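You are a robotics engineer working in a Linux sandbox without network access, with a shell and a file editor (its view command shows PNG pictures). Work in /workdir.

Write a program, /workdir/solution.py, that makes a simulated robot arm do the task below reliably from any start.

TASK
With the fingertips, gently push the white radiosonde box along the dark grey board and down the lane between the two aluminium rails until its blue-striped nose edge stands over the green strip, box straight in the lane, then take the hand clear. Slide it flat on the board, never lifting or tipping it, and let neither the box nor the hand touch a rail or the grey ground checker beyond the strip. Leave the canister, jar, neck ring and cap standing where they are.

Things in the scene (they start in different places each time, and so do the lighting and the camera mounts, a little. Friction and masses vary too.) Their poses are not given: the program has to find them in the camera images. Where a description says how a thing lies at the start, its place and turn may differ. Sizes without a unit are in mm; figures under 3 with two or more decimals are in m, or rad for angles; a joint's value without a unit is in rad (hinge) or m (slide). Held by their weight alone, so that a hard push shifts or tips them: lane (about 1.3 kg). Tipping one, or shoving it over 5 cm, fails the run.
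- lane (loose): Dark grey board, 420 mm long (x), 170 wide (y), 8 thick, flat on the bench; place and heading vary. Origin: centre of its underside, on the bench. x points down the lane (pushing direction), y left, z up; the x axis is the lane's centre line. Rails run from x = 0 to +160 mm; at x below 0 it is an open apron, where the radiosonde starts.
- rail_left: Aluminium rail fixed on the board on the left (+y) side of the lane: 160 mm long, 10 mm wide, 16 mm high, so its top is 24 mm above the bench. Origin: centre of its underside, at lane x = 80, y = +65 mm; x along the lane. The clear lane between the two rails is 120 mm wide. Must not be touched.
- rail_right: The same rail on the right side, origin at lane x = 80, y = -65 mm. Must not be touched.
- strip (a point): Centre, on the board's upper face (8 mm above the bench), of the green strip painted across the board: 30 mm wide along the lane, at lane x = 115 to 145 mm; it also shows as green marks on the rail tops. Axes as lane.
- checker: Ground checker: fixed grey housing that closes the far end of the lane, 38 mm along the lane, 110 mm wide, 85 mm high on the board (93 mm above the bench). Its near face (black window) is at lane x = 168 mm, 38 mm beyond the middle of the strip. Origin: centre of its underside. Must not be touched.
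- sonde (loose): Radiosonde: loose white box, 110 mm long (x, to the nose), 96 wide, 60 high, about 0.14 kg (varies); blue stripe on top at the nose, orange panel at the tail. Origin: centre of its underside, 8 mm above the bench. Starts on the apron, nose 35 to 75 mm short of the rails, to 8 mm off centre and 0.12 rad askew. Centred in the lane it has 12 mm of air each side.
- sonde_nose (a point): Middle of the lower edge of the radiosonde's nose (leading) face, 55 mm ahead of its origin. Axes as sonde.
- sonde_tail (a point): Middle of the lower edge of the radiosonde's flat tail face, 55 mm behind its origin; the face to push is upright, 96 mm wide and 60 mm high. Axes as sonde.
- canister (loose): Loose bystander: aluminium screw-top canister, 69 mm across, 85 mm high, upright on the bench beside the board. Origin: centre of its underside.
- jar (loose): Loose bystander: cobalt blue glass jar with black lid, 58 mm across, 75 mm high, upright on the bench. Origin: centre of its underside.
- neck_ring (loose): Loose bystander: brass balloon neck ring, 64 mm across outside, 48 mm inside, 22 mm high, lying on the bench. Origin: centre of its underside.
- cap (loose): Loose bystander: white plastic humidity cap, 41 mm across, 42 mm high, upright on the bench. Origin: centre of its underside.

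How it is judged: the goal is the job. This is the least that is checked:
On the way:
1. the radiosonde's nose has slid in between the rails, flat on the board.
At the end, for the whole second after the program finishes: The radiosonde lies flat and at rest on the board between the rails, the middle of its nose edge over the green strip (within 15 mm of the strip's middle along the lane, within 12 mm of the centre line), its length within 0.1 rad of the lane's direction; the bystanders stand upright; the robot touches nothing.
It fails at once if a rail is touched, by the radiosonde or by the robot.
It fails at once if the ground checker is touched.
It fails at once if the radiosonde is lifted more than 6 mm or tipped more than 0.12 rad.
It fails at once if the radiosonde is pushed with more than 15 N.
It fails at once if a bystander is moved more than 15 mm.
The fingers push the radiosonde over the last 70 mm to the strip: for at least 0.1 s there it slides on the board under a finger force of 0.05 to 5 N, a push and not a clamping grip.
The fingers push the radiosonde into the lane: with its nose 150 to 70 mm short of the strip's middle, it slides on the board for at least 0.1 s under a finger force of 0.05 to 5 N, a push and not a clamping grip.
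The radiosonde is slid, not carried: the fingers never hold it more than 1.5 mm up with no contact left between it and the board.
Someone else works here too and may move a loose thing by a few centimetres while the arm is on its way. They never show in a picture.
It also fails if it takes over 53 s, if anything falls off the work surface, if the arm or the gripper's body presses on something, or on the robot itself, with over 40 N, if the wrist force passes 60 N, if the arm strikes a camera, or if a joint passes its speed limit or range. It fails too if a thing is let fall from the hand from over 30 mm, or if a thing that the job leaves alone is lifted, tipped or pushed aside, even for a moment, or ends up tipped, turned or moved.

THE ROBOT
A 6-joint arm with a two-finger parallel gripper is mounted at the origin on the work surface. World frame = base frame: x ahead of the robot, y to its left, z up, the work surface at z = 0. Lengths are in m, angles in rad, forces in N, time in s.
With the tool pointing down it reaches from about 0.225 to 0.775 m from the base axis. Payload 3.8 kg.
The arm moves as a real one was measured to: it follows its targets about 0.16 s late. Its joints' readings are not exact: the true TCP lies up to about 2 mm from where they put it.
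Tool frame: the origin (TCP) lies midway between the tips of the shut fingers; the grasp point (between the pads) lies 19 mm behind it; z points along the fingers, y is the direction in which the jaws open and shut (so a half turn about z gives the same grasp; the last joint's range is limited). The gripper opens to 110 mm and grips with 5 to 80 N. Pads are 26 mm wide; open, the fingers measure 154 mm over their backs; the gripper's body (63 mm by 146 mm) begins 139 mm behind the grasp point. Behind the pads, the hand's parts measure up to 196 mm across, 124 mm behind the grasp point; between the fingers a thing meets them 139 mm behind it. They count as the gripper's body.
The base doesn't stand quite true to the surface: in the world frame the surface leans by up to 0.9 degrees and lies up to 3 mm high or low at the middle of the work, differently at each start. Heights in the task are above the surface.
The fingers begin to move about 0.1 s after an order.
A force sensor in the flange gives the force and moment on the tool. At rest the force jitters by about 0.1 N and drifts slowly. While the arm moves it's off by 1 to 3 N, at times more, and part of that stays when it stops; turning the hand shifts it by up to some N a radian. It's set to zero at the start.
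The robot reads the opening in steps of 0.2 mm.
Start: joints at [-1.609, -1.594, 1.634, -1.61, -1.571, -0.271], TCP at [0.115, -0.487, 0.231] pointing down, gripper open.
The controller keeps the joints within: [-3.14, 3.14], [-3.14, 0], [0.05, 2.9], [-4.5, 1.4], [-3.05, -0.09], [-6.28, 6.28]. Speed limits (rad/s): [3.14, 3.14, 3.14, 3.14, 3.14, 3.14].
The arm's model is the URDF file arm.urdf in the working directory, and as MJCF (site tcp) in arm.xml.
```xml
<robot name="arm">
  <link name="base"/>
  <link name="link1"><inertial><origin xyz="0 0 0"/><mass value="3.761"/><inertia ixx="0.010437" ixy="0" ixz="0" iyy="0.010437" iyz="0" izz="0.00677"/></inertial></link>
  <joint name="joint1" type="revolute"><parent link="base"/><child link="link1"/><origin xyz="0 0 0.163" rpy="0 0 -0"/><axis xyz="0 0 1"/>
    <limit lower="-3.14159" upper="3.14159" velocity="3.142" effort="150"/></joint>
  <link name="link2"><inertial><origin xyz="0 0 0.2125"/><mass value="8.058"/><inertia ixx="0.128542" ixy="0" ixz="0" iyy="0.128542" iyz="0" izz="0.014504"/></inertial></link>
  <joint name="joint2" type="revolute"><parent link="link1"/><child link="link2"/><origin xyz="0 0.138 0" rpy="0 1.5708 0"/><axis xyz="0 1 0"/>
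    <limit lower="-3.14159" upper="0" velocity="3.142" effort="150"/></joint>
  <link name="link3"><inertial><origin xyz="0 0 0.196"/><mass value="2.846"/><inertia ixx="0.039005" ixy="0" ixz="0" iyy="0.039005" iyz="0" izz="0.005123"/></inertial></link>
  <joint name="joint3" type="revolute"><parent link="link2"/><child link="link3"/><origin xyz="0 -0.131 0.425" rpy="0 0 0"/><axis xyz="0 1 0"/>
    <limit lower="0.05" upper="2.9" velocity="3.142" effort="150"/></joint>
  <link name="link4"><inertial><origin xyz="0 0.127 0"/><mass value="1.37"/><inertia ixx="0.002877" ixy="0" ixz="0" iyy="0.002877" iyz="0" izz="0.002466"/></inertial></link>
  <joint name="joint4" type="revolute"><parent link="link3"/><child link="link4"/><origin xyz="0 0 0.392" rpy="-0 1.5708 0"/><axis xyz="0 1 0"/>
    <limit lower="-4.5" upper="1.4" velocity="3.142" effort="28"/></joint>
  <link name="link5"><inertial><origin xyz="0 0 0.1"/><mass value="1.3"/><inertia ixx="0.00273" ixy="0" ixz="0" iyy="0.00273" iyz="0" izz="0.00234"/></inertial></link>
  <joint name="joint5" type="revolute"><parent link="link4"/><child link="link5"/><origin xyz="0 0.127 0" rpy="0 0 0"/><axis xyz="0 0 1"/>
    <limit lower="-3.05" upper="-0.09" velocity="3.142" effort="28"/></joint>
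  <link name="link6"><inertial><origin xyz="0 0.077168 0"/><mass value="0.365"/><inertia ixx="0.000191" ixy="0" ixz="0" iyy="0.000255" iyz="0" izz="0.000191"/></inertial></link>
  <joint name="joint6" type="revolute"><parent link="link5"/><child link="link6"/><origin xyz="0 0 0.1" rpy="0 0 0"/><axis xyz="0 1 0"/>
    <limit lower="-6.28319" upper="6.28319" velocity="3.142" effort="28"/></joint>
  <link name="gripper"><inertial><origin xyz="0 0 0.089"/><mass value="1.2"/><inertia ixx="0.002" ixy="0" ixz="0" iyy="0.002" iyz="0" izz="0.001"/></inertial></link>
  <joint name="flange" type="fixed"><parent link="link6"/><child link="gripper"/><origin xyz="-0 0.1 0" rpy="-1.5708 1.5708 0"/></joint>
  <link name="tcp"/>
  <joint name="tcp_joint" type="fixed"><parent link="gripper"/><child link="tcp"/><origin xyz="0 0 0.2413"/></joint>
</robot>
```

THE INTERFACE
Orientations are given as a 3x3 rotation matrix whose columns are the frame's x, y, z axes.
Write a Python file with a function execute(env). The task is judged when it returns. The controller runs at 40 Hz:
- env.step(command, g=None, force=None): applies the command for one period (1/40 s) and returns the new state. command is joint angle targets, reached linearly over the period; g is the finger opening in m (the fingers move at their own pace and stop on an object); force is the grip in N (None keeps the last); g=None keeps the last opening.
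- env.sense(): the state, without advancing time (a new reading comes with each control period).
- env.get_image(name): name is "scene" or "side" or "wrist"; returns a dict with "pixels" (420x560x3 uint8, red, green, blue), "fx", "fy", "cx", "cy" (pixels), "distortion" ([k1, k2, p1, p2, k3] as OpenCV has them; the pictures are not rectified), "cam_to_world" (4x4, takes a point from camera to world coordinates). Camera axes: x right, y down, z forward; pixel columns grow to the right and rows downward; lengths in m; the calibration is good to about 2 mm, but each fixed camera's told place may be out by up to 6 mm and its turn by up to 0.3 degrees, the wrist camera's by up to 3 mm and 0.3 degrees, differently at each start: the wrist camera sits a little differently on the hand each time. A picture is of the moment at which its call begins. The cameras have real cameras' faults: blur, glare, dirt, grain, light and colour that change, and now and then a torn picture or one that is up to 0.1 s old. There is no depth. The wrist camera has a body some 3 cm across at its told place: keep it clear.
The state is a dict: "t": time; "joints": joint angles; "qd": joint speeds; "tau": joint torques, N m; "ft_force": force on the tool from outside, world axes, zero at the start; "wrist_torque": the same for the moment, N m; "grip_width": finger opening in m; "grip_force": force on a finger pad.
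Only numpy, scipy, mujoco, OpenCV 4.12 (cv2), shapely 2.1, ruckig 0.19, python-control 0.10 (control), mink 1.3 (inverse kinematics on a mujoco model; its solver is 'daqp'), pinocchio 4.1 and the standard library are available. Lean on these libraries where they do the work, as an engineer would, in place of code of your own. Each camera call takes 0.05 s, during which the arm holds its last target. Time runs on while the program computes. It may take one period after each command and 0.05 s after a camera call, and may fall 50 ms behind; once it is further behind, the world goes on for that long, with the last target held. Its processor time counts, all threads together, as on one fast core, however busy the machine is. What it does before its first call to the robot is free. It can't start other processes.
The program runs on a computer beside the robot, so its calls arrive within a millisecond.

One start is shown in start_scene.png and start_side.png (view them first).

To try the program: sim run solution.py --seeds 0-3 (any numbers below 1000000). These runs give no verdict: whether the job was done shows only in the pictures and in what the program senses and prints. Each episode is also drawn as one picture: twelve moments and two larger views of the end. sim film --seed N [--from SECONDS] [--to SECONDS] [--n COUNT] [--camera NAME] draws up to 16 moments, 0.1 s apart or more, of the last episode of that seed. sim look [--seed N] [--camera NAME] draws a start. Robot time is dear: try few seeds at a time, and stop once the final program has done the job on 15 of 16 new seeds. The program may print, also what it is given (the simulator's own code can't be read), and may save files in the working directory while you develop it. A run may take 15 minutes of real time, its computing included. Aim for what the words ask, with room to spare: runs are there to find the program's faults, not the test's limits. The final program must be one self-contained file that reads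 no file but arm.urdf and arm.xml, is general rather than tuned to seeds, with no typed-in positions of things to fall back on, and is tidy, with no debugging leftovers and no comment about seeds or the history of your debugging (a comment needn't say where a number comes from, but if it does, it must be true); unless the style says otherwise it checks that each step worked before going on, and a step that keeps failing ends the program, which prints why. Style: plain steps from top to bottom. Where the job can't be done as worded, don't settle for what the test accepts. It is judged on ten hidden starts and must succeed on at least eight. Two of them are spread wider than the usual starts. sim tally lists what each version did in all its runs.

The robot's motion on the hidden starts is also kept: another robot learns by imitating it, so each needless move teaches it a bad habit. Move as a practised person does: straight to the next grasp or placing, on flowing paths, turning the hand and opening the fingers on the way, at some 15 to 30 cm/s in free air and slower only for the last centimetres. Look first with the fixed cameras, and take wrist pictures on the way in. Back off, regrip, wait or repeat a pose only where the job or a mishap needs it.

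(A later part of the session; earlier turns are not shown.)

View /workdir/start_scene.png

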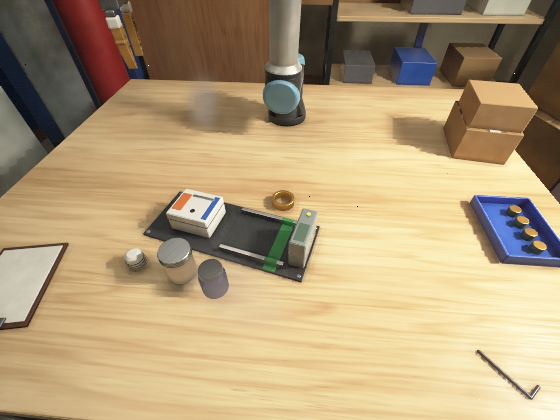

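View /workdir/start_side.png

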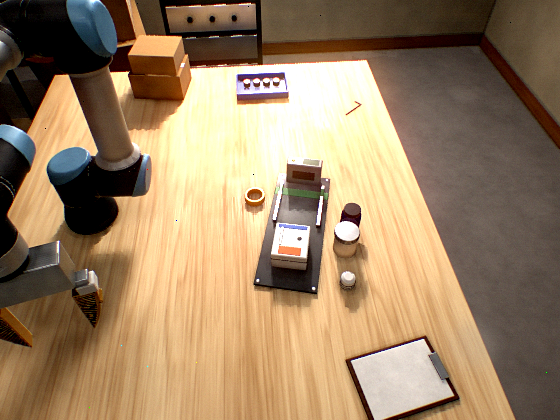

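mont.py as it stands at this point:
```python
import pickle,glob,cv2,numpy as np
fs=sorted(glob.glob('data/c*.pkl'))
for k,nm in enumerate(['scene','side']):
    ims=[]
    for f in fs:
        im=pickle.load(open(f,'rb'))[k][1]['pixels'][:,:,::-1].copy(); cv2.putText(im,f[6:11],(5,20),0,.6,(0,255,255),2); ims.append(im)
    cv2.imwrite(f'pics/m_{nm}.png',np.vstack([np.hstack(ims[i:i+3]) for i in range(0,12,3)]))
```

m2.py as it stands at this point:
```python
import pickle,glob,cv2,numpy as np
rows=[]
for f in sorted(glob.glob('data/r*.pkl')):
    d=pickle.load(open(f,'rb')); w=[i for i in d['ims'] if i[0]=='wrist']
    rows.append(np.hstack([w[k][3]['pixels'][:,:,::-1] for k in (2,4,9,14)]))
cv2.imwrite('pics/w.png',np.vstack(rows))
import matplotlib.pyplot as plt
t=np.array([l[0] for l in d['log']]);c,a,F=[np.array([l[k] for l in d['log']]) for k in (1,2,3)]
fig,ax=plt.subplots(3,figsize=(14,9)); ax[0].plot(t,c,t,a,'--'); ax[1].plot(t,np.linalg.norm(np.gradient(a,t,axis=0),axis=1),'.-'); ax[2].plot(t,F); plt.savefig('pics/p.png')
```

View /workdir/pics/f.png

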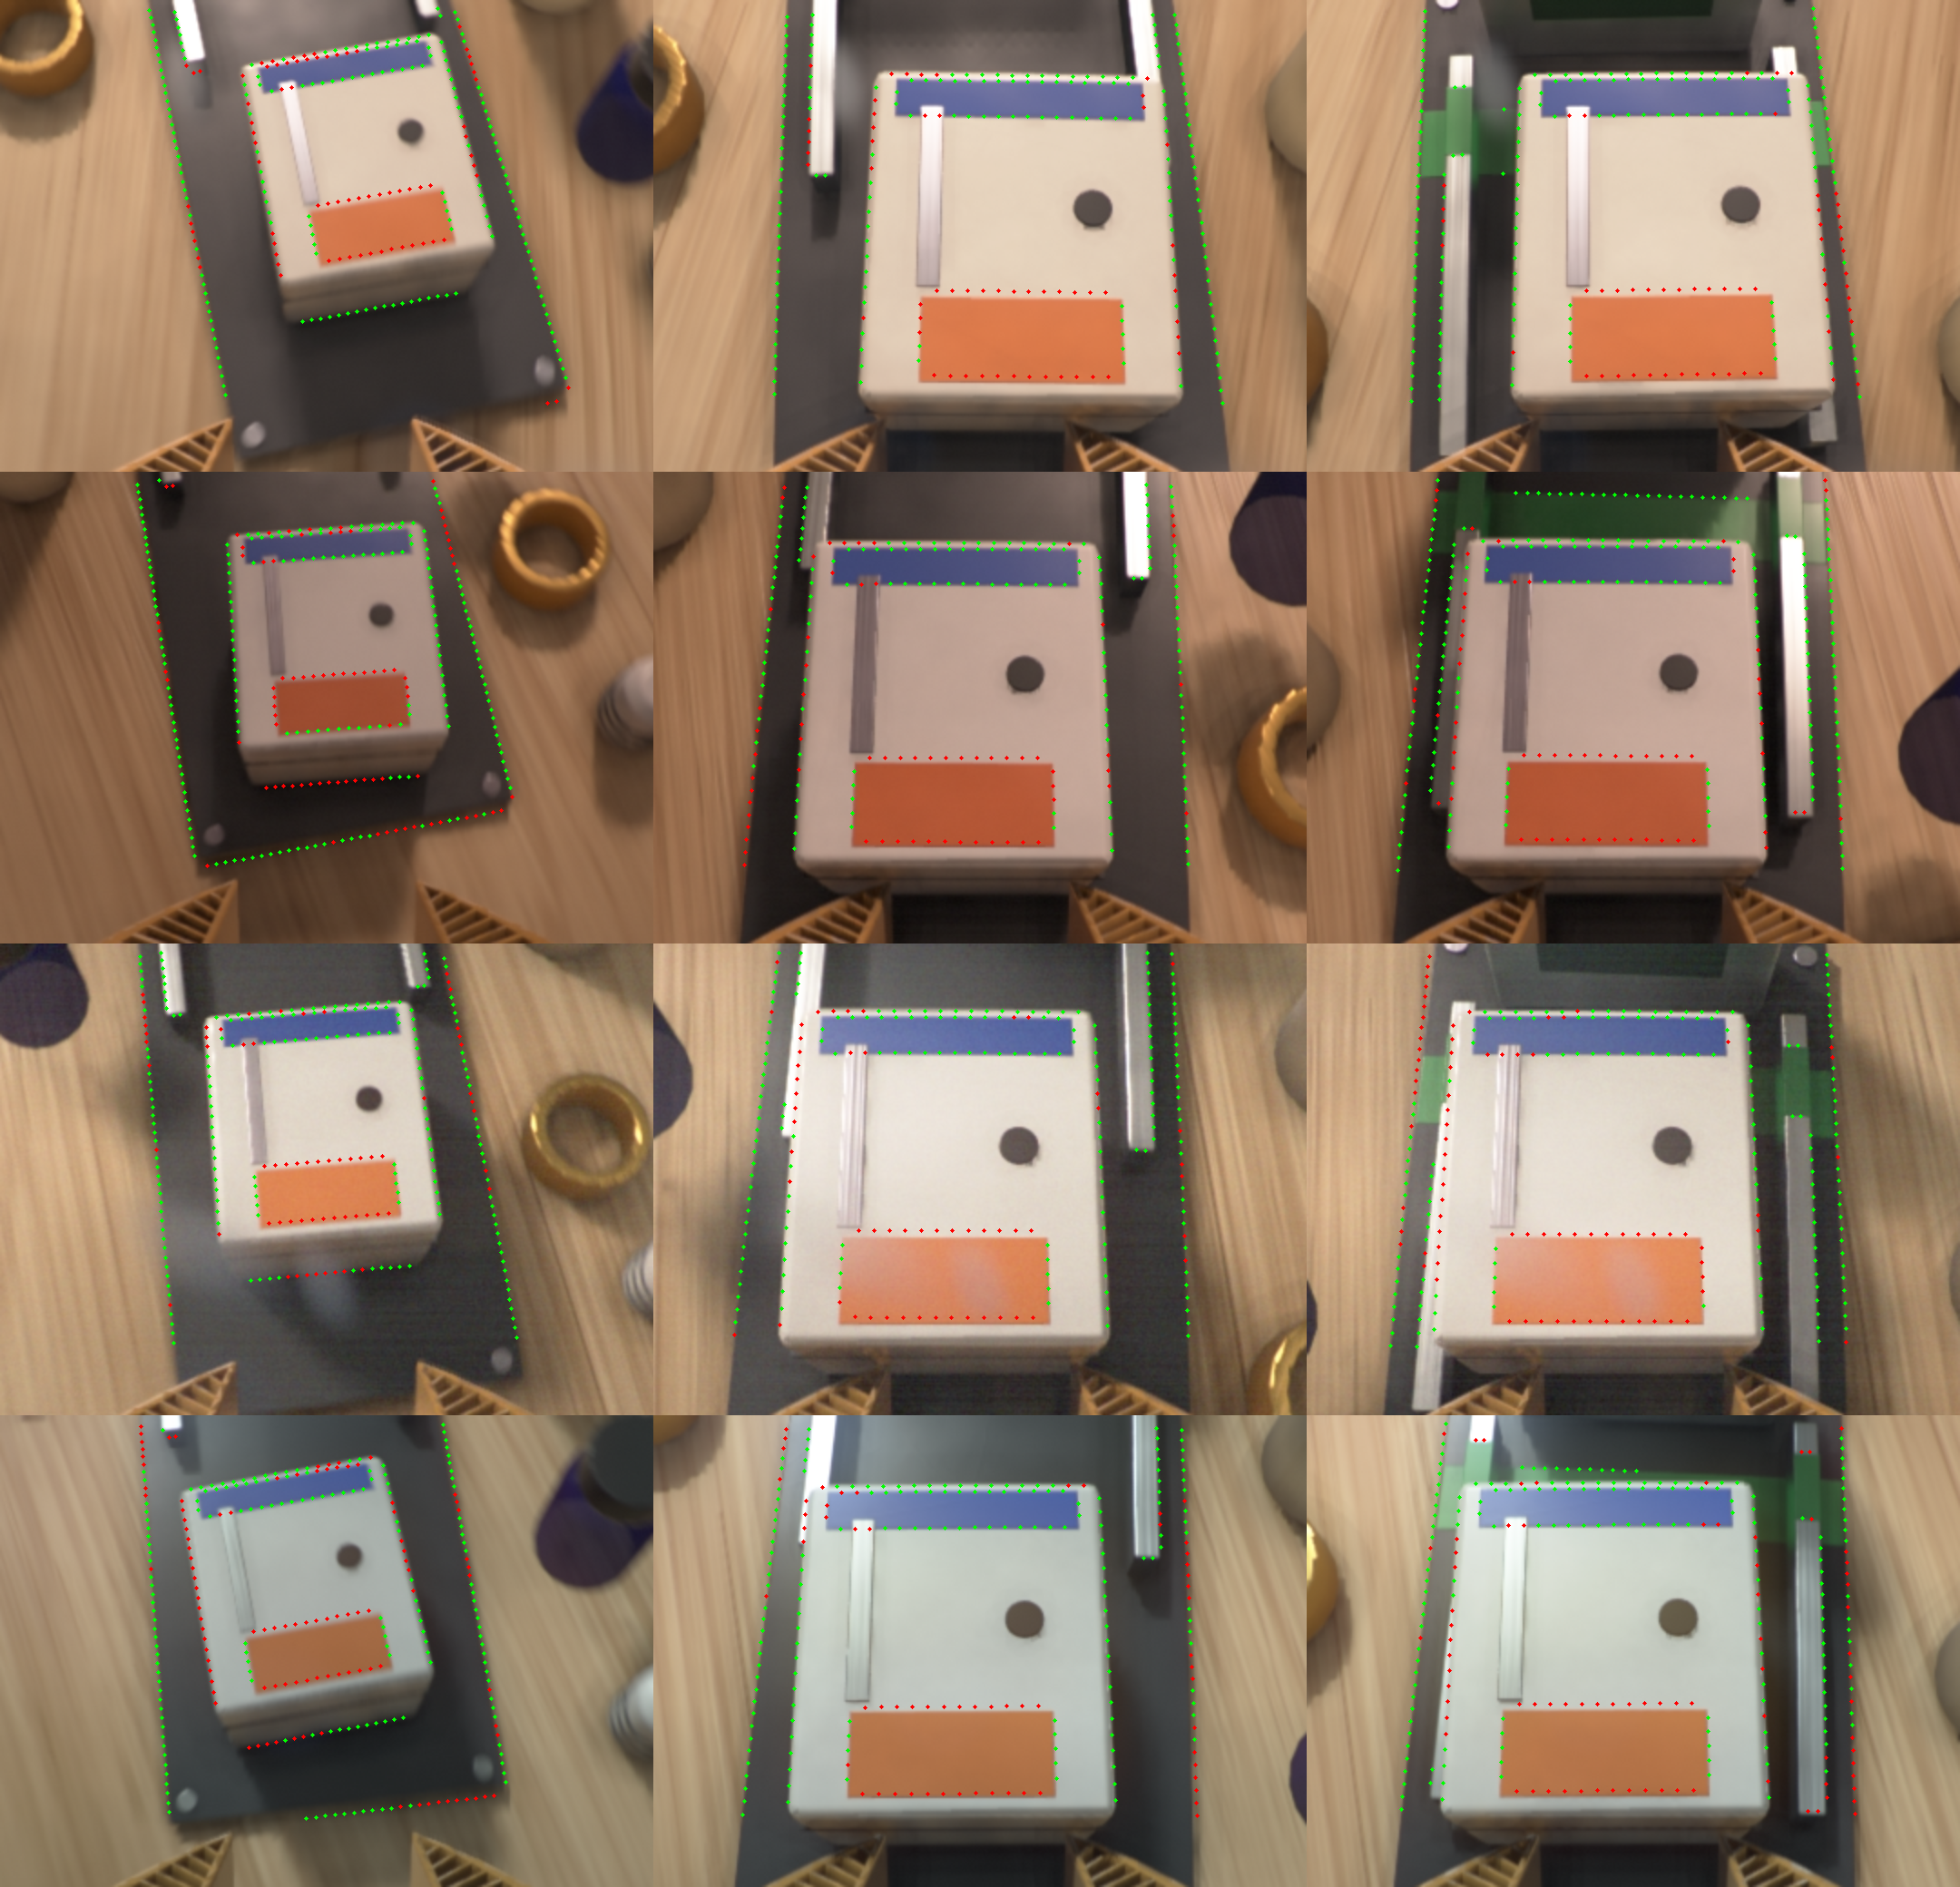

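```bash
cd /workdir; cat > solution.py <<'E'
"""Push the radiosonde down the lane with two fingertips, steering by the wrist camera.

A "place" is a level pose (x, y, yaw). A "hand" is (x, y, yaw, z, tilt) of the TCP: yaw is the
direction of the push, on the wrist camera's side, and tilt swings the fingertips forward.
The lane's frame is used with z = 0 on the board's upper face.
"""
from collections import deque

import cv2
import mink
import mujoco
import numpy as np
from scipy.interpolate import BPoly
from scipy.spatial.transform import Rotation

cv2.setNumThreads(1)

DT = 1 / 40
BOARD_TOP = 0.008
HALF_LENGTH, HALF_WIDTH = 0.055, 0.048   # of the sonde
HALF_LANE = 0.060
STRIP_X = 0.130

OPENING = 0.068       # two fingertips this far apart keep the tail square to the hand
TILT = 0.45           # only the tips touch, and the camera sees past the nose
PUSH_HEIGHT = 0.024   # TCP above the board: low on the tail face, but above the rails
TIP_TO_CENTRE = 0.066  # from the TCP to the sonde's centre while they touch
FREE_SPEED, TOUCH_SPEED, LANE_SPEED = 0.28, 0.04, 0.08
SPEED_UP, SLOW_DOWN = 0.6, 0.25
FORCE_LIMIT = 9.0
PICTURE_EVERY = 8     # control periods


class Failure(Exception):
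    """A step did not work and the job cannot go on."""


# ---------------------------------------------------------------- geometry

def pose(x=0.0, y=0.0, yaw=0.0, z=0.0, pitch=0.0, roll=0.0):
    T = np.eye(4)
    T[:3, :3] = Rotation.from_euler("xyz", [roll, pitch, yaw]).as_matrix()
    T[:3, 3] = x, y, z
    return T


def apply(T, points):
    return points @ T[:3, :3].T + T[:3, 3]


def wrap(angle):
    return (angle + np.pi) % (2 * np.pi) - np.pi


def compose(a, b):
    """The place b, given in the frame a, in a's parent frame."""
    c, s = np.cos(a[2]), np.sin(a[2])
    return np.array([a[0] + c * b[0] - s * b[1], a[1] + s * b[0] + c * b[1], a[2] + b[2]])


def relative(a, b):
    """The place b as seen from the frame a."""
    c, s = np.cos(a[2]), np.sin(a[2])
    dx, dy = b[0] - a[0], b[1] - a[1]
    return np.array([c * dx + s * dy, c * dy - s * dx, wrap(b[2] - a[2])])


def nose_of(sonde):
    return compose(sonde, (HALF_LENGTH, 0, 0))


def rail_gap(sonde):
    """Air between the rails and the sonde's flanks, for a sonde placed in the lane's frame."""
    along = np.linspace(-HALF_LENGTH, HALF_LENGTH, 23)
    flanks = [compose(sonde, (along, side, np.zeros_like(along))) for side in (-HALF_WIDTH, HALF_WIDTH)]
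    x, y, _ = np.hstack(flanks)
    return np.hypot(np.minimum(x, 0), np.maximum(HALF_LANE - abs(y), 0)).min()


# ---------------------------------------------------------------- what the things look like

LIGHT, GREEN, WARM = 0, 1, 2   # channels, mixed from the logarithms of red, green and blue
CHANNEL_MIX = np.array([[1 / 3, 1 / 3, 1 / 3], [-1, 2, -1], [1, 0, -1]], np.float32)


def outline(x0, x1, y0, y1, z, channel, inside, sides="fltr"):
    """Edges (start, end, channel) of a level rectangle given in mm: its front, left, tail, right.

    inside is +1 if the channel is higher inside than outside, else -1. Each edge runs so that
    the channel is higher on its left.
    """
    corners = np.array([[x1, y0, z], [x1, y1, z], [x0, y1, z], [x0, y0, z]]) / 1000
    ends = [(corners[i], corners[(i + 1) % 4]) for i, side in enumerate("fltr") if side in sides]
    return [(*pair[::inside], channel) for pair in ends]


def block(x0, x1, half_width, height):
    return np.array([[x, y, z] for x in (x0, x1) for y in (-half_width, half_width) for z in (0, height)]) / 1000


def edge_points(edges, spacing):
    """Points along the edges, with the direction and the channel of each."""
    rows = []
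    for start, end, channel in edges:
        length = np.linalg.norm(end - start)
        for point in np.linspace(start, end, max(2, int(length / spacing)) + 2)[1:-1]:
            rows.append((point, (end - start) / length, channel))
    return [np.array(column) for column in zip(*rows)]


# The sizes of the sonde's coloured marks were measured in wrist pictures.
ORANGE_PANEL = outline(-49, -23, -30, 30, 60, WARM, +1)
BLUE_STRIPE = outline(38, 51, -40, 40, 60, WARM, -1)
STRIP = outline(115, 145, -55, 55, 0, GREEN, +1, "ft")

# Flat patterns for the coarse search. Repeating an edge gives it more weight.
LANE_PATTERN = outline(-210, 210, -85, 85, 0, LIGHT, -1) + 3 * STRIP
SONDE_PATTERN = outline(-54, 54, -47, 47, 60, LIGHT, +1) + 2 * ORANGE_PANEL + BLUE_STRIPE

# Edges that the wrist camera sees from behind and above, for the fine fit.
LANE_POINTS = edge_points(
    outline(-210, 210, -85, 85, 0, LIGHT, -1, "lr") + outline(-210, 210, -85, 85, -8, LIGHT, -1, "t")
    + outline(0, 112, 60, 70, 16, LIGHT, +1, "lt") + outline(0, 112, -70, -60, 16, LIGHT, +1, "rt")
    + outline(115, 145, 60, 70, 16, GREEN, +1, "ft") + outline(115, 145, -70, -60, 16, GREEN, +1, "ft")
    + STRIP, 0.005)
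SONDE_POINTS = edge_points(
    outline(-54.5, 54.5, -47.5, 47.5, 59, LIGHT, +1, "flr") + ORANGE_PANEL + BLUE_STRIPE, 0.005)
SONDE_BLOCK = block(-55, 55, 48, 60)
CHECKER_BLOCK = block(168, 206, 55, 85)


# ---------------------------------------------------------------- vision

class Picture:
    """One camera picture, with its calibration."""

    def __init__(self, env, camera):
        shot = env.get_image(camera)
        self.shows_fingers = camera == "wrist"
        self.focal = np.array([shot["fx"], shot["fy"]])
        self.centre = np.array([shot["cx"], shot["cy"]])
        self.k1, self.k2 = shot["distortion"][:2]
        self.from_world = np.linalg.inv(shot["cam_to_world"])
        smooth = cv2.GaussianBlur(shot["pixels"].astype(np.float32), (0, 0), 0.7)
        self.channels = cv2.transform(cv2.log(smooth + 20), CHANNEL_MIX)

    def project(self, points):
        p = apply(self.from_world, points)
        ray = p[..., :2] / np.maximum(p[..., 2:], 0.02)
        r2 = np.minimum(ray[..., :1] ** 2 + ray[..., 1:] ** 2, 1.5)
        return ray * (1 + self.k1 * r2 + self.k2 * r2 ** 2) * self.focal + self.centre

    def sample(self, pixels):
        return cv2.remap(self.channels, pixels.astype(np.float32), None, cv2.INTER_LINEAR,
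                         borderMode=cv2.BORDER_REPLICATE)

    def in_view(self, pixels):
        """Which pixels lie in the picture and clear of the hand, opened to OPENING."""
        across, down = np.moveaxis(pixels - self.centre, -1, 0)
        clear = (abs(pixels - self.centre) < self.centre - 4).all(-1)
        if self.shows_fingers:
            beside = abs(across)
            finger = (beside > 42) & (down > 10 + 0.5 * np.maximum(beside - 70, 0))
            clear &= ~finger & (down < 160)
        return clear

    def behind(self, pixels, corners):
        """Which pixels are covered by the block with these corners."""
        hull = cv2.convexHull(self.project(corners).astype(np.float32))
        return np.array([cv2.pointPolygonTest(hull, p, True) > -4 for p in pixels.tolist()])


def search(pictures, pattern, guess, reach, turn, cell, pull=0.0):
    """Match a pattern in a plan view, within reach and turn of a guess. Returns (place, score of 0..1).

    pull is the score lost per metre from the guess: it settles directions that the view leaves open.
    """
    points, directions, channels = edge_points(pattern, cell)
    radius = int(np.linalg.norm(points[:, :2], axis=1).max() / cell) + 2
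    span = int(reach / cell)
    ticks = np.arange(-span - radius, span + radius + 1) * cell
    x, y = np.meshgrid(ticks, ticks)
    grid = apply(pose(*guess[:3], BOARD_TOP), np.dstack([x, y, np.full_like(x, points[0, 2])]))

    used = np.unique(channels)
    slopes = np.zeros((*x.shape, 2 * len(used)), np.float32)
    for picture in pictures:
        pixels = picture.project(grid)
        plan = cv2.GaussianBlur(picture.sample(pixels)[..., used], (0, 0), 0.9)
        slope = np.stack([cv2.Sobel(plan, -1, 1, 0), cv2.Sobel(plan, -1, 0, 1)], -1) / 8
        slope /= np.linalg.norm(slope, axis=-1, keepdims=True) + 0.05
        slopes += slope.reshape(slopes.shape) * picture.in_view(pixels)[..., None] / len(pictures)

    layer = 2 * np.searchsorted(used, channels)
    penalty = pull * np.hypot(x, y)[radius:-radius, radius:-radius]
    matches = []
    for yaw in np.linspace(-turn, turn, 2 * int(np.ceil(turn * radius / 2)) + 1):
        T = pose(yaw=yaw)
        column, row = np.rint(apply(T, points)[:, :2] / cell).astype(int).T + radius
        along = apply(T, directions) / len(points)
        template = np.zeros((2 * radius + 1, 2 * radius + 1, slopes.shape[2]), np.float32)
        np.add.at(template, (row, column, layer), -along[:, 1])
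        np.add.at(template, (row, column, layer + 1), along[:, 0])
        _, score, _, (i, j) = cv2.minMaxLoc(cv2.matchTemplate(slopes, template, cv2.TM_CCORR) - penalty)
        matches.append((score, (i - span) * cell, (j - span) * cell, yaw))
    score, *shift = max(matches)
    return compose(guess, shift), score


def fit(picture, lane, sonde):
    """Fit both things' edges to a wrist picture, starting from the places given.

    Returns the lane's pose (x, y, yaw, z, pitch, roll) in the world and the sonde's place in the
    lane, or None if the picture does not bear them out.
    """
    prior = np.r_[lane[:3], BOARD_TOP, 0, 0, sonde]
    spread = np.array([0.01, 0.01, 0.03, 0.005, 0.01, 0.01, 0.02, 0.02, 0.1])
    channels = np.r_[LANE_POINTS[2], SONDE_POINTS[2]]
    rows = np.arange(len(channels))
    on_lane = rows < len(LANE_POINTS[2])

    def project(p, slide=0.0):
        T = pose(*p[:6])
        return picture.project(np.vstack([
            apply(T, LANE_POINTS[0] + slide * LANE_POINTS[1]),
            apply(T @ pose(*p[6:]), SONDE_POINTS[0] + slide * SONDE_POINTS[1])]))

    p = prior.copy()
    for reach in (14, 7, 4):
        pixels = project(p)
        along = project(p, 0.001) - pixels
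        normals = np.c_[along[:, 1], -along[:, 0]] / np.linalg.norm(along, axis=1, keepdims=True)
        seen = picture.in_view(pixels)
        for corners in (apply(pose(*p[6:]), SONDE_BLOCK), CHECKER_BLOCK):
            seen[on_lane] &= ~picture.behind(pixels[on_lane], apply(pose(*p[:6]), corners))

        # Across each edge, take the steepest rise, favouring near ones.
        steps = np.arange(-reach - 1, reach + 2)
        profiles = picture.sample(pixels[:, None] + steps[:, None] * normals[:, None])[rows, :, channels]
        rise = np.gradient(profiles, axis=1)
        before, here, after = rise[:, :-2], rise[:, 1:-1], rise[:, 2:]
        peaks = np.where((here > before) & (here >= after) & (here > 0.02), here, 0)
        k = np.argmax(peaks * np.exp(-(steps[1:-1] / reach) ** 2), axis=1)
        found = seen & (peaks[rows, k] > 0)
        a, b, c = before[rows, k], here[rows, k], after[rows, k]
        offsets = found * (steps[k + 1] + 0.5 * (c - a) / np.maximum(2 * b - a - c, 1e-6))

        # One Gauss-Newton step, reweighted to shut out wrong matches.
        J = np.stack([((project(p + e) - pixels) * normals).sum(1) for e in 1e-5 * np.eye(9)], 1) / 1e-5
        misses = offsets
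        for _ in range(6):
            weights = 0.25 * found / (1 + (3 * misses / reach) ** 2) ** 2
            step = np.linalg.solve(J.T @ (J * weights[:, None]) + np.diag(spread ** -2),
                                   J.T @ (weights * offsets) + (prior - p) / spread ** 2)
            misses = offsets - J @ step
        p += step

    agree = found & (abs(misses) < 1.5)
    for part in (on_lane, ~on_lane):
        if agree[part].sum() < max(35, 0.55 * seen[part].sum()):
            return None
    return p[:6], p[6:]


class Tracker:
    """Where the lane and the sonde are: medians of the last three sightings, so one bad picture does no harm."""

    def __init__(self, arm, lane, sonde):
        self.arm = arm
        self.lanes = deque([np.r_[lane, BOARD_TOP, 0, 0]], 3)   # in the world
        self.sondes = deque([sonde], 3)                         # in the lane's frame
        self.contacts = deque([], 3)                            # the sonde in the hand's frame, while pushing
        self.sightings = 0
        self.seen_at = arm.time

    @property
    def lane(self):
        return np.median(self.lanes, axis=0)

    def sonde(self, hand):
        """The sonde's place in the lane when the hand is here."""
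        if self.contacts:
            return relative(self.lane, compose(hand, np.median(self.contacts, axis=0)))
        return np.median(self.sondes, axis=0)

    def steady(self):
        """Whether the last two sightings are fresh and agree."""
        if self.sightings < 2 or self.arm.time - self.seen_at > 0.7:
            return False
        return (abs(self.sondes[-1] - self.sondes[-2]) < (0.012, 0.006, 0.05)).all()

    def look(self):
        """Take a wrist picture. Returns the sonde's place in the lane, or None if it was no good."""
        hand = self.arm.measured()
        picture = Picture(self.arm.env, "wrist")
        lane, sonde = self.lane, self.sonde(hand)
        if not self.contacts:   # until the fingers are there, someone may have moved either thing
            place = search([picture], SONDE_PATTERN, compose(lane, sonde), 0.06, 0.4, 0.005)[0]
            lane = search([picture], LANE_PATTERN, lane, 0.06, 0.2, 0.008, pull=0.4)[0]
            sonde = relative(lane, place)
        result = fit(picture, lane, sonde)
        if result is None:
            return None
        lane, sonde = result
        self.lanes.append(lane)
        self.sondes.append(sonde)
        if self.contacts:
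            self.contacts.append(relative(hand, compose(lane, sonde)))
        self.sightings += 1
        self.seen_at = self.arm.time
        return sonde


# ---------------------------------------------------------------- the arm

class Arm:
    """Moves the hand along paths given as one hand per control period."""

    POINT_DOWN = np.diag([-1.0, 1.0, -1.0, 1.0])   # the wrist camera sits on the tool's -x side

    def __init__(self, env):
        self.model = mink.Configuration(mujoco.MjModel.from_xml_path("arm.xml"))
        self.task = mink.FrameTask("tcp", "site", position_cost=1.0, orientation_cost=1.0)
        self.env = env
        self.state = env.sense()
        self.joints = self.state["joints"].copy()
        self.hand = self.measured()   # as last commanded

    @property
    def time(self):
        return self.state["t"]

    def measured(self):
        self.model.update(self.env.sense()["joints"])
        T = self.model.get_transform_frame_to_world("tcp", "site").as_matrix() @ self.POINT_DOWN
        return np.array([T[0, 3], T[1, 3], np.arctan2(T[1, 0], T[0, 0]), T[2, 3], np.arcsin(T[2, 0])])

    def command(self, hand):
        self.model.update(self.joints)
        self.task.set_target(mink.SE3.from_matrix(pose(*hand[:4], -hand[4]) @ self.POINT_DOWN))
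        for _ in range(3):
            self.model.integrate_inplace(mink.solve_ik(self.model, [self.task], 1.0, "daqp", damping=1e-6), 1.0)
        if np.linalg.norm(self.task.compute_error(self.model)) > 0.002:
            raise Failure("the path leaves the arm's reach")
        self.joints, self.hand = self.model.q.copy(), hand
        self.state = self.env.step(self.joints, g=OPENING)

    def follow(self, path, tracker=None):
        """Follow a path, and let the tracker take pictures on the way once the sonde is near.

        A picture holds the target for two periods. Skipping one point before it and one after it
        keeps the arm's speed even.
        """
        since_picture = PICTURE_EVERY
        for hand in path:
            self.command(hand)
            since_picture += 1
            if tracker is None or since_picture < PICTURE_EVERY - 3:
                continue
            sonde = compose(tracker.lane, tracker.sonde(hand))
            if np.linalg.norm(sonde[:2] - hand[:2]) < 0.24:
                self.command(next(path, next(path, hand)) if False else self.skip(path))
                tracker.look()
                self.command(self.skip(path))
                since_picture = 1

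    def skip(self, path):
        """The path's next point but one, or its last."""
        return next(path, None) if False else (lambda first: next(path, first))(next(path, self.hand))

    def settle(self):
        for _ in range(10):
            self.command(self.hand)
E
python - <<'E'
s=open('/workdir/solution.py').read()
s=s.replace("self.command(next(path, next(path, hand)) if False else self.skip(path))","self.command(self.skip(path))")
s=s.replace("        return next(path, None) if False else (lambda first: next(path, first))(next(path, self.hand))\n","        skipped = next(path, self.hand)\n        return next(path, skipped)\n")
s+='''

def paced(speed, wanted):
    """The speed one period later, changed towards the wanted one."""
    return speed + np.clip(wanted - speed, -SPEED_UP * DT, SPEED_UP * DT)


def braking(distance, end_speed=0.0):
    """The speed from which the hand slows gently to end_speed within this distance."""
    return np.sqrt(end_speed ** 2 + 2 * SLOW_DOWN * max(distance, 0))


class Curve:
    """A Bezier curve through space, walked by distance."""

    def __init__(self, controls):
        self.points = BPoly(np.array(controls)[:, None], [0, 1])(np.linspace(0, 1, 200))
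        self.distances = np.r_[0, np.cumsum(np.linalg.norm(np.diff(self.points, axis=0), axis=1))]
        self.length = self.distances[-1]

    def at(self, share):
        return [np.interp(share * self.length, self.distances, axis) for axis in self.points.T]


def offset(hand, ahead, up):
    """The point this far ahead of a hand and above it."""
    return np.r_[compose(hand, (ahead, 0, 0))[:2], hand[3] + up]


# ---------------------------------------------------------------- the steps

def find_things(env):
    """The lane's place in the world and the sonde's in the lane, from the two fixed cameras."""
    for _ in range(4):
        pictures = [Picture(env, "scene"), Picture(env, "side")]
        within_reach = (0.5, 0.0, 0.0)
        lane, _ = search(pictures, LANE_PATTERN, within_reach, 0.4, np.pi, 0.012)
        lane, lane_score = search(pictures, LANE_PATTERN, lane, 0.025, 0.1, 0.004)
        apron = compose(lane, (-0.105, 0, 0))
        sonde, sonde_score = search(pictures, SONDE_PATTERN, apron, 0.08, 0.6, 0.003)
        if min(lane_score, sonde_score) > 0.3:
            return lane, relative(lane, sonde)
    raise Failure("the fixed cameras do not show the lane with the sonde on its apron")


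def approach_path(arm, tracker):
    """One arc, high over the bystanders, down behind the sonde and level onto its tail."""
    def touching():
        place = compose(tracker.sonde(arm.hand), (-TIP_TO_CENTRE, 0, 0))
        height = apply(pose(*tracker.lane), np.array([place[0], place[1], PUSH_HEIGHT]))[2]
        return np.r_[compose(tracker.lane, place), height, TILT]

    start, goal = arm.hand.copy(), touching()
    swing = np.arctan2(goal[1], goal[0]) - np.arctan2(start[1], start[0])
    start[2] = goal[2] - swing - wrap(goal[2] - start[2] - swing)   # the shorter way for the last joint
    origin = offset(start, 0, 0)
    share = speed = waited = 0.0
    while share < 1:
        correction = touching() - goal
        goal += correction * DT / 0.15
        above = offset(goal, -0.05, 0.19)
        curve = Curve([origin, (origin + above) / 2, above, offset(goal, -0.05, 0.12),
                       offset(goal, -0.045, -0.005), offset(goal, -0.035, 0), offset(goal, 0, 0)])
        left = (1 - share) * curve.length
        wanted = min(FREE_SPEED, braking(left - 0.015, TOUCH_SPEED))
        if not tracker.steady() or np.linalg.norm(correction[:2]) > 0.012:
            wanted = min(wanted, 1.5 * braking(left - 0.09))   # stay above the sonde until sure of it
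        speed = paced(speed, wanted)
        waited += DT * (speed == 0)
        if waited > 4:
            raise Failure("the wrist camera does not find the sonde and the lane")
        share = min(1.0, share + speed * DT / curve.length)
        turned = min(1.0, share / 0.8)
        hand = start + (goal - start) * turned ** 2 * (3 - 2 * turned)
        hand[[0, 1, 3]] = curve.at(share)
        yield hand


def steer(sonde, distance):
    """The sonde's move, in its own frame, over a short push that brings it towards the centre line.

    Two fingertips can both turn the sonde and edge it sideways, as long as the force this takes
    passes between them. If it would not, both are cut back alike.
    """
    _, y, yaw = sonde
    sideways = -y / 0.025 - yaw
    bend = -yaw / 0.02 - y / 0.004
    lever = abs(HALF_LENGTH * sideways + 0.06 ** 2 * bend)
    scale = 1 / max(1, lever / (0.45 * OPENING), abs(sideways) / 0.4, abs(bend) / 7)
    return distance * np.array([1, scale * sideways, scale * bend])


def push_path(arm, tracker, speed):
    """Push and steer until the nose is over the middle of the strip."""
    hand = arm.hand.copy()
    force = arm.state["ft_force"].copy()
    free_force = force.copy()
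    while True:
        sonde = tracker.sonde(hand)
        nose_x = nose_of(sonde)[0]
        left = STRIP_X - nose_x
        if left < 0.0005:
            return
        force += 0.4 * (arm.state["ft_force"] - force)
        if np.linalg.norm(force - free_force) > FORCE_LIMIT:
            raise Failure("something blocks the push")
        if rail_gap(sonde) < 0.002:
            raise Failure("the sonde is too far off the centre line to pass the rails")
        blind = arm.time - tracker.seen_at
        if blind > 4:
            raise Failure("the wrist camera has lost the sonde")

        wanted = np.interp(nose_x, (-0.03, 0.02), (TOUCH_SPEED, LANE_SPEED)) if blind < 1 else 0
        speed = paced(speed, min(wanted, 0.7 * braking(left)))
        # The sonde comes square to the fingertips as it is pushed, so it is steered by the hand's yaw.
        sonde[2] = wrap(hand[2] - tracker.lane[2])
        place = compose(tracker.lane, sonde)
        moved = compose(place, steer(sonde, speed * DT))
        height = hand[3] - tracker.lane[4] * speed * DT   # follow the board's slope
        hand = np.r_[compose(moved, relative(place, hand)), height, TILT]
        yield hand


def withdraw_path(arm):
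    """Back off the tail and rise clear."""
    start = arm.hand.copy()
    curve = Curve([offset(start, 0, 0), offset(start, -0.035, 0), offset(start, -0.04, 0.04), offset(start, -0.05, 0.11)])
    share = speed = 0.0
    while share < 1:
        speed = paced(speed, min(FREE_SPEED, braking((1 - share) * curve.length)))
        share = min(1.0, share + speed * DT / curve.length)
        hand = start.copy()
        hand[[0, 1, 3]] = curve.at(share)
        yield hand


def measure(arm, tracker):
    """The sonde's place in the lane, from a picture taken at rest."""
    arm.settle()
    for _ in range(6):
        sonde = tracker.look()
        if sonde is not None:
            return sonde
    raise Failure("the wrist camera cannot confirm where the sonde is")


def execute(env):
    arm = Arm(env)
    tracker = None
    try:
        # 1. Find the lane and the sonde.
        tracker = Tracker(arm, *find_things(env))

        # 2. Bring the fingertips to the tail, correcting by the wrist camera on the way.
        arm.follow(approach_path(arm, tracker), tracker)

        # 3. Push on, without a stop, to the strip. Finish the push if the nose is found short.
        tracker.contacts.append(np.array([TIP_TO_CENTRE, 0, 0]))
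        arm.follow(push_path(arm, tracker, TOUCH_SPEED), tracker)
        if nose_of(measure(arm, tracker))[0] < STRIP_X - 0.006:
            arm.follow(push_path(arm, tracker, 0.0), tracker)
            arm.settle()

        # 4. Take the hand clear.
        tracker.contacts.clear()
        arm.follow(withdraw_path(arm))

        # 5. Check the result.
        x, y, yaw = nose_of(measure(arm, tracker))
        where = f"nose {1000 * (x - STRIP_X):+.1f} mm along, {1000 * y:+.1f} mm across, {yaw:+.3f} rad askew"
        if abs(x - STRIP_X) > 0.015 or abs(y) > 0.012 or abs(yaw) > 0.1:
            raise Failure(f"the sonde is not in its place: {where}")
        print(f"Done: {where}.")
    except Failure as reason:
        print(f"Stopped: {reason}.")
        if tracker is not None and tracker.contacts:
            arm.follow(withdraw_path(arm))
'''
open('/workdir/solution.py','w').write(s)
E
cat > off.py <<'E'
import solution as S, numpy as np, pickle, glob, time
np.set_printoptions(suppress=True,linewidth=200,precision=1)
class Env:
    def __init__(s,d): s.d=d
    def get_image(s,n): return s.d[n]
o=S.search
def sr(*a,**k):
    t=time.time(); r=o(*a,**k); print('   [%.2f %.0fms]'%(r[1],(time.time()-t)*1e3),end=''); return r
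S.search=sr
for f in sorted(glob.glob('data/c*.pkl')):
    d=pickle.load(open(f,'rb')); l,s=S.find_things(Env(dict(d[:2]))); print(f,l*1e3,s*1e3)
rng=np.random.default_rng(0)
for f in sorted(glob.glob('data/r*.pkl')):
    d=pickle.load(open(f,'rb')); l,s=S.find_things(Env(dict(scene=d['shots'][0],side=d['shots'][1]))); print()
    for n,t,T,shot in [i for i in d['ims'] if i[0]=='wrist'][1:10]:
        class A: env=Env(dict(wrist=shot)); time=0; measured=lambda s:np.zeros(5)
        e=rng.uniform(-1,1,3)*[.035,.035,.12]
        tr=S.Tracker(A(),l+e,s+rng.uniform(-1,1,3)*[.01,.01,.12]); t0=time.time(); r=tr.look(); print(' %.2f'%t,None if r is None else (tr.lanes[-1]*1e3,r*1e3),'%.0f'%((time.time()-t0)*1e3))
E
OMP_NUM_THREADS=1 python off.py
```

```text
   [0.62 171ms]   [0.51 36ms]   [0.50 47ms]data/c15737.pkl [ 517.7   86.6 1800.5] [-90. -12.   0.]
   [0.62 173ms]   [0.58 32ms]   [0.60 48ms]data/c18181.pkl [ 636.7  -68.9 1407.8] [-129.    3. -150.]
   [0.72 157ms]   [0.68 29ms]   [0.60 43ms]data/c30637.pkl [ 593.8  -90.8 1211.4] [-105.    6. -150.]
   [0.75 158ms]   [0.70 29ms]   [0.72 47ms]data/c33845.pkl [ 587.6  -39.2 1439.3] [-87.   3.   0.]
   [0.62 185ms]   [0.56 31ms]   [0.65 44ms]data/c44890.pkl [ 621.7  -40.7 1309.6] [-111.   -0.    0.]
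   [0.64 174ms]   [0.53 33ms]   [0.58 47ms]data/c49786.pkl [ 588.    44.  1637.5] [-126.   -0.    0.]
   [0.72 171ms]   [0.69 29ms]   [0.58 44ms]data/c51273.pkl [ 562.4  -32.3 1996.8] [-117.   -3.    0.]
   [0.68 156ms]   [0.65 30ms]   [0.65 45ms]data/c54869.pkl [ 612.6  -32.9 1144.8] [-96.   9.   0.]
   [0.65 158ms]   [0.55 34ms]   [0.61 50ms]data/c55541.pkl [ 602.5   65.8 1342.9] [-120.   15.   75.]
   [0.65 164ms]   [0.62 31ms]   [0.65 44ms]data/c66111.pkl [ 620.   -72.  1146.6] [-120.    9.  -75.]
   [0.64 186ms]   [0.56 36ms]   [0.60 47ms]data/c66554.pkl [ 593.2   54.1 1211.4] [-102.   -3.  -75.]
   [0.65 160ms]   [0.59 31ms]   [0.65 45ms]data/c86716.pkl [ 602.2  101.5 1832. ] [-99.   9.  75.]
   [0.62 158ms]   [0.51 30ms]   [0.50 45ms]
   [0.20 12ms]   [0.18 16ms] 2.49 None 41
   [0.61 12ms]   [0.22 14ms] 2.79 (array([ 522.4,   91.2, 1826. ,    7.2,   -3.1,   -0.3]), array([-83.5,  -3.6, -28. ])) 37
   [0.73 12ms]   [0.22 15ms] 3.09 (array([ 524.4,   87.5, 1816.9,    6. ,   -0.9,    1. ]), array([-83.6,  -3. , -32.5])) 38
   [0.69 11ms]   [0.20 14ms] 3.39 (array([ 523.5,   93.5, 1812.7,    6.1,    0.5,    4.7]), array([-90.4,  -2.7, -32. ])) 37
   [0.67 10ms]   [0.18 13ms] 3.69 (array([ 523.8,   93.4, 1811.2,    6.3,    1.6,    6. ]), array([-90.2,  -2.6, -31.4])) 34
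   [0.60 11ms]   [0.17 14ms] 3.99 (array([ 525.7,   86.6, 1810. ,    6.5,    1.4,    3.5]), array([-83.2,  -2.8, -29.3])) 37
   [0.58 11ms]   [0.17 15ms] 4.29 (array([ 522.7,   98.8, 1810.5,    6.7,    0.7,    4.3]), array([-95.7,  -2.7, -29.9])) 38
   [0.55 10ms]   [0.18 13ms] 4.74 (array([ 530.3,   67.9, 1810.8,    6.9,   -0.5,    3.8]), array([-63.8,  -2.8, -30.4])) 34
   [0.60 11ms]   [0.16 14ms] 4.92 (array([ 523.8,   93.9, 1812.1,    6.9,   -0.9,    3.7]), array([-90.6,  -2.8, -31.6])) 37
   [0.62 182ms]   [0.58 33ms]   [0.60 46ms]
   [0.38 10ms]   [0.18 13ms] 2.51 (array([ 635.4,  -70.6, 1374.3,    8.4,    0.3,   -0.6]), array([-129.1,   -4.8,  -99.4])) 34
   [0.71 11ms]   [0.21 14ms] 2.81 (array([ 636.8,  -69.5, 1364. ,    6.8,    0.3,   -1.8]), array([-123.2,   -4.1, -104.6])) 35
   [0.75 11ms]   [0.21 13ms] 3.11 (array([ 636.7,  -69.1, 1363.6,    6.5,   -4.2,    0.6]), array([-125.6,   -3.9, -113.1])) 34
   [0.75 11ms]   [0.18 14ms] 3.41 (array([ 639.7,  -64.3, 1353.8,    4.4,   -2.9,    5.1]), array([-129.8,   -3.1, -105. ])) 34
   [0.71 11ms]   [0.15 14ms] 3.71 (array([ 639.9,  -64.2, 1354.2,    4.3,   -2.5,    5.2]), array([-129.8,   -3.1, -104.6])) 34
   [0.66 10ms]   [0.15 14ms] 4.01 (array([ 639.8,  -64. , 1357. ,    4.4,   -3.8,    4.8]), array([-129.6,   -3. , -106.9])) 34
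   [0.62 10ms]   [0.14 13ms] 4.31 (array([ 640.1,  -64.2, 1354.5,    4.7,   -4.5,    4. ]), array([-129.5,   -3.1, -103.7])) 34
   [0.59 11ms]   [0.14 13ms] 4.76 (array([ 640.1,  -64.2, 1354.6,    4.7,   -4.6,    3.9]), array([-129.5,   -3. , -103.9])) 34
   [0.60 11ms]   [0.13 14ms] 4.93 (array([ 640.4,  -64.3, 1352.4,    4.7,   -4.4,    3.6]), array([-129.5,   -3.1, -101.7])) 35
   [0.75 169ms]   [0.70 37ms]   [0.72 58ms]
   [0.40 13ms]   [0.21 17ms] 2.50 (array([ 586.3,  -42.6, 1449.9,    8.9,    0.5,   -0.2]), array([-86.7,  10.9, -40. ])) 40
   [0.76 13ms]   [0.25 14ms] 2.80 (array([ 585.1,  -46.5, 1444.9,   11.5,   -3.1,   -0.4]), array([-80. ,   1.7, -25. ])) 37
   [0.76 12ms]   [0.22 14ms] 3.10 (array([ 585.1,  -47.3, 1443.7,   10. ,    1.8,    3.5]), array([-81.4,   1. , -36.7])) 37
   [0.77 12ms]   [0.20 14ms] 3.40 (array([ 585.5,  -47.8, 1441.5,    9.8,    4.1,    7.9]), array([-81.2,   1.1, -37.4])) 38
   [0.74 12ms]   [0.18 13ms] 3.70 (array([ 585.8,  -47.5, 1441.7,   10. ,    4.5,    9.2]), array([-81.4,   1.1, -38.9])) 35
   [0.67 11ms]   [0.18 13ms] 4.00 (array([ 585.8,  -47.7, 1441.9,   10.4,    3.7,    5.5]), array([-81.2,   0.7, -39. ])) 34
   [0.61 9ms]   [0.15 13ms] 4.30 (array([ 586.5,  -42.3, 1442.3,   10.5,    3.2,    4.4]), array([-86.6,   0.7, -39.1])) 34
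   [0.61 13ms]   [0.15 17ms] 4.75 (array([ 585.9,  -47.4, 1441.8,   10.6,    2.9,    4.4]), array([-81.4,   0.6, -39.1])) 40
   [0.61 11ms]   [0.17 15ms] 4.92 (array([ 585.7,  -47.5, 1443.1,   10.6,    3.2,    4.4]), array([-81.3,   0.6, -41. ])) 36
   [0.65 177ms]   [0.55 30ms]   [0.61 45ms]
   [0.36 11ms]   [0.18 13ms] 2.48 None 34
   [0.68 11ms]   [0.23 13ms] 2.77 (array([ 600.1,   62.6, 1323.6,    8.8,   -6.6,    1.5]), array([-111.6,    6.8,   92.3])) 35
   [0.74 11ms]   [0.22 13ms] 3.08 (array([ 601. ,   59.7, 1313.8,    8.8,   -3.1,   -0.6]), array([-113.7,    5.9,   78.5])) 34
   [0.74 10ms]   [0.19 14ms] 3.38 (array([ 601.7,   59.8, 1310.3,    8.6,   -2.4,    1.3]), array([-114.5,    6. ,   78. ])) 33
   [0.73 11ms]   [0.17 14ms] 3.67 (array([ 601.1,   59.6, 1315.1,    8.7,   -2.3,    2.1]), array([-114.1,    5.8,   72.3])) 34
   [0.63 11ms]   [0.16 13ms] 3.98 (array([ 590.4,   21.8, 1323.5,    8.5,   -1.1,    1.8]), array([-74.6,   5.5,  63.5])) 34
   [0.61 11ms]   [0.15 14ms] 4.28 (array([ 599.9,   52.7, 1310.4,    8.9,   -4.7,    0.9]), array([-106.7,    5.7,   77.3])) 35
   [0.60 11ms]   [0.16 14ms] 4.72 (array([ 603. ,   64.8, 1310.7,    9. ,   -4.6,    0.6]), array([-119.2,    5.6,   76.2])) 35
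   [0.60 10ms]   [0.17 14ms] 4.90 (array([ 601.5,   60.1, 1312.7,    9. ,   -4.8,    0.5]), array([-114.2,    5.6,   74.4])) 34
```

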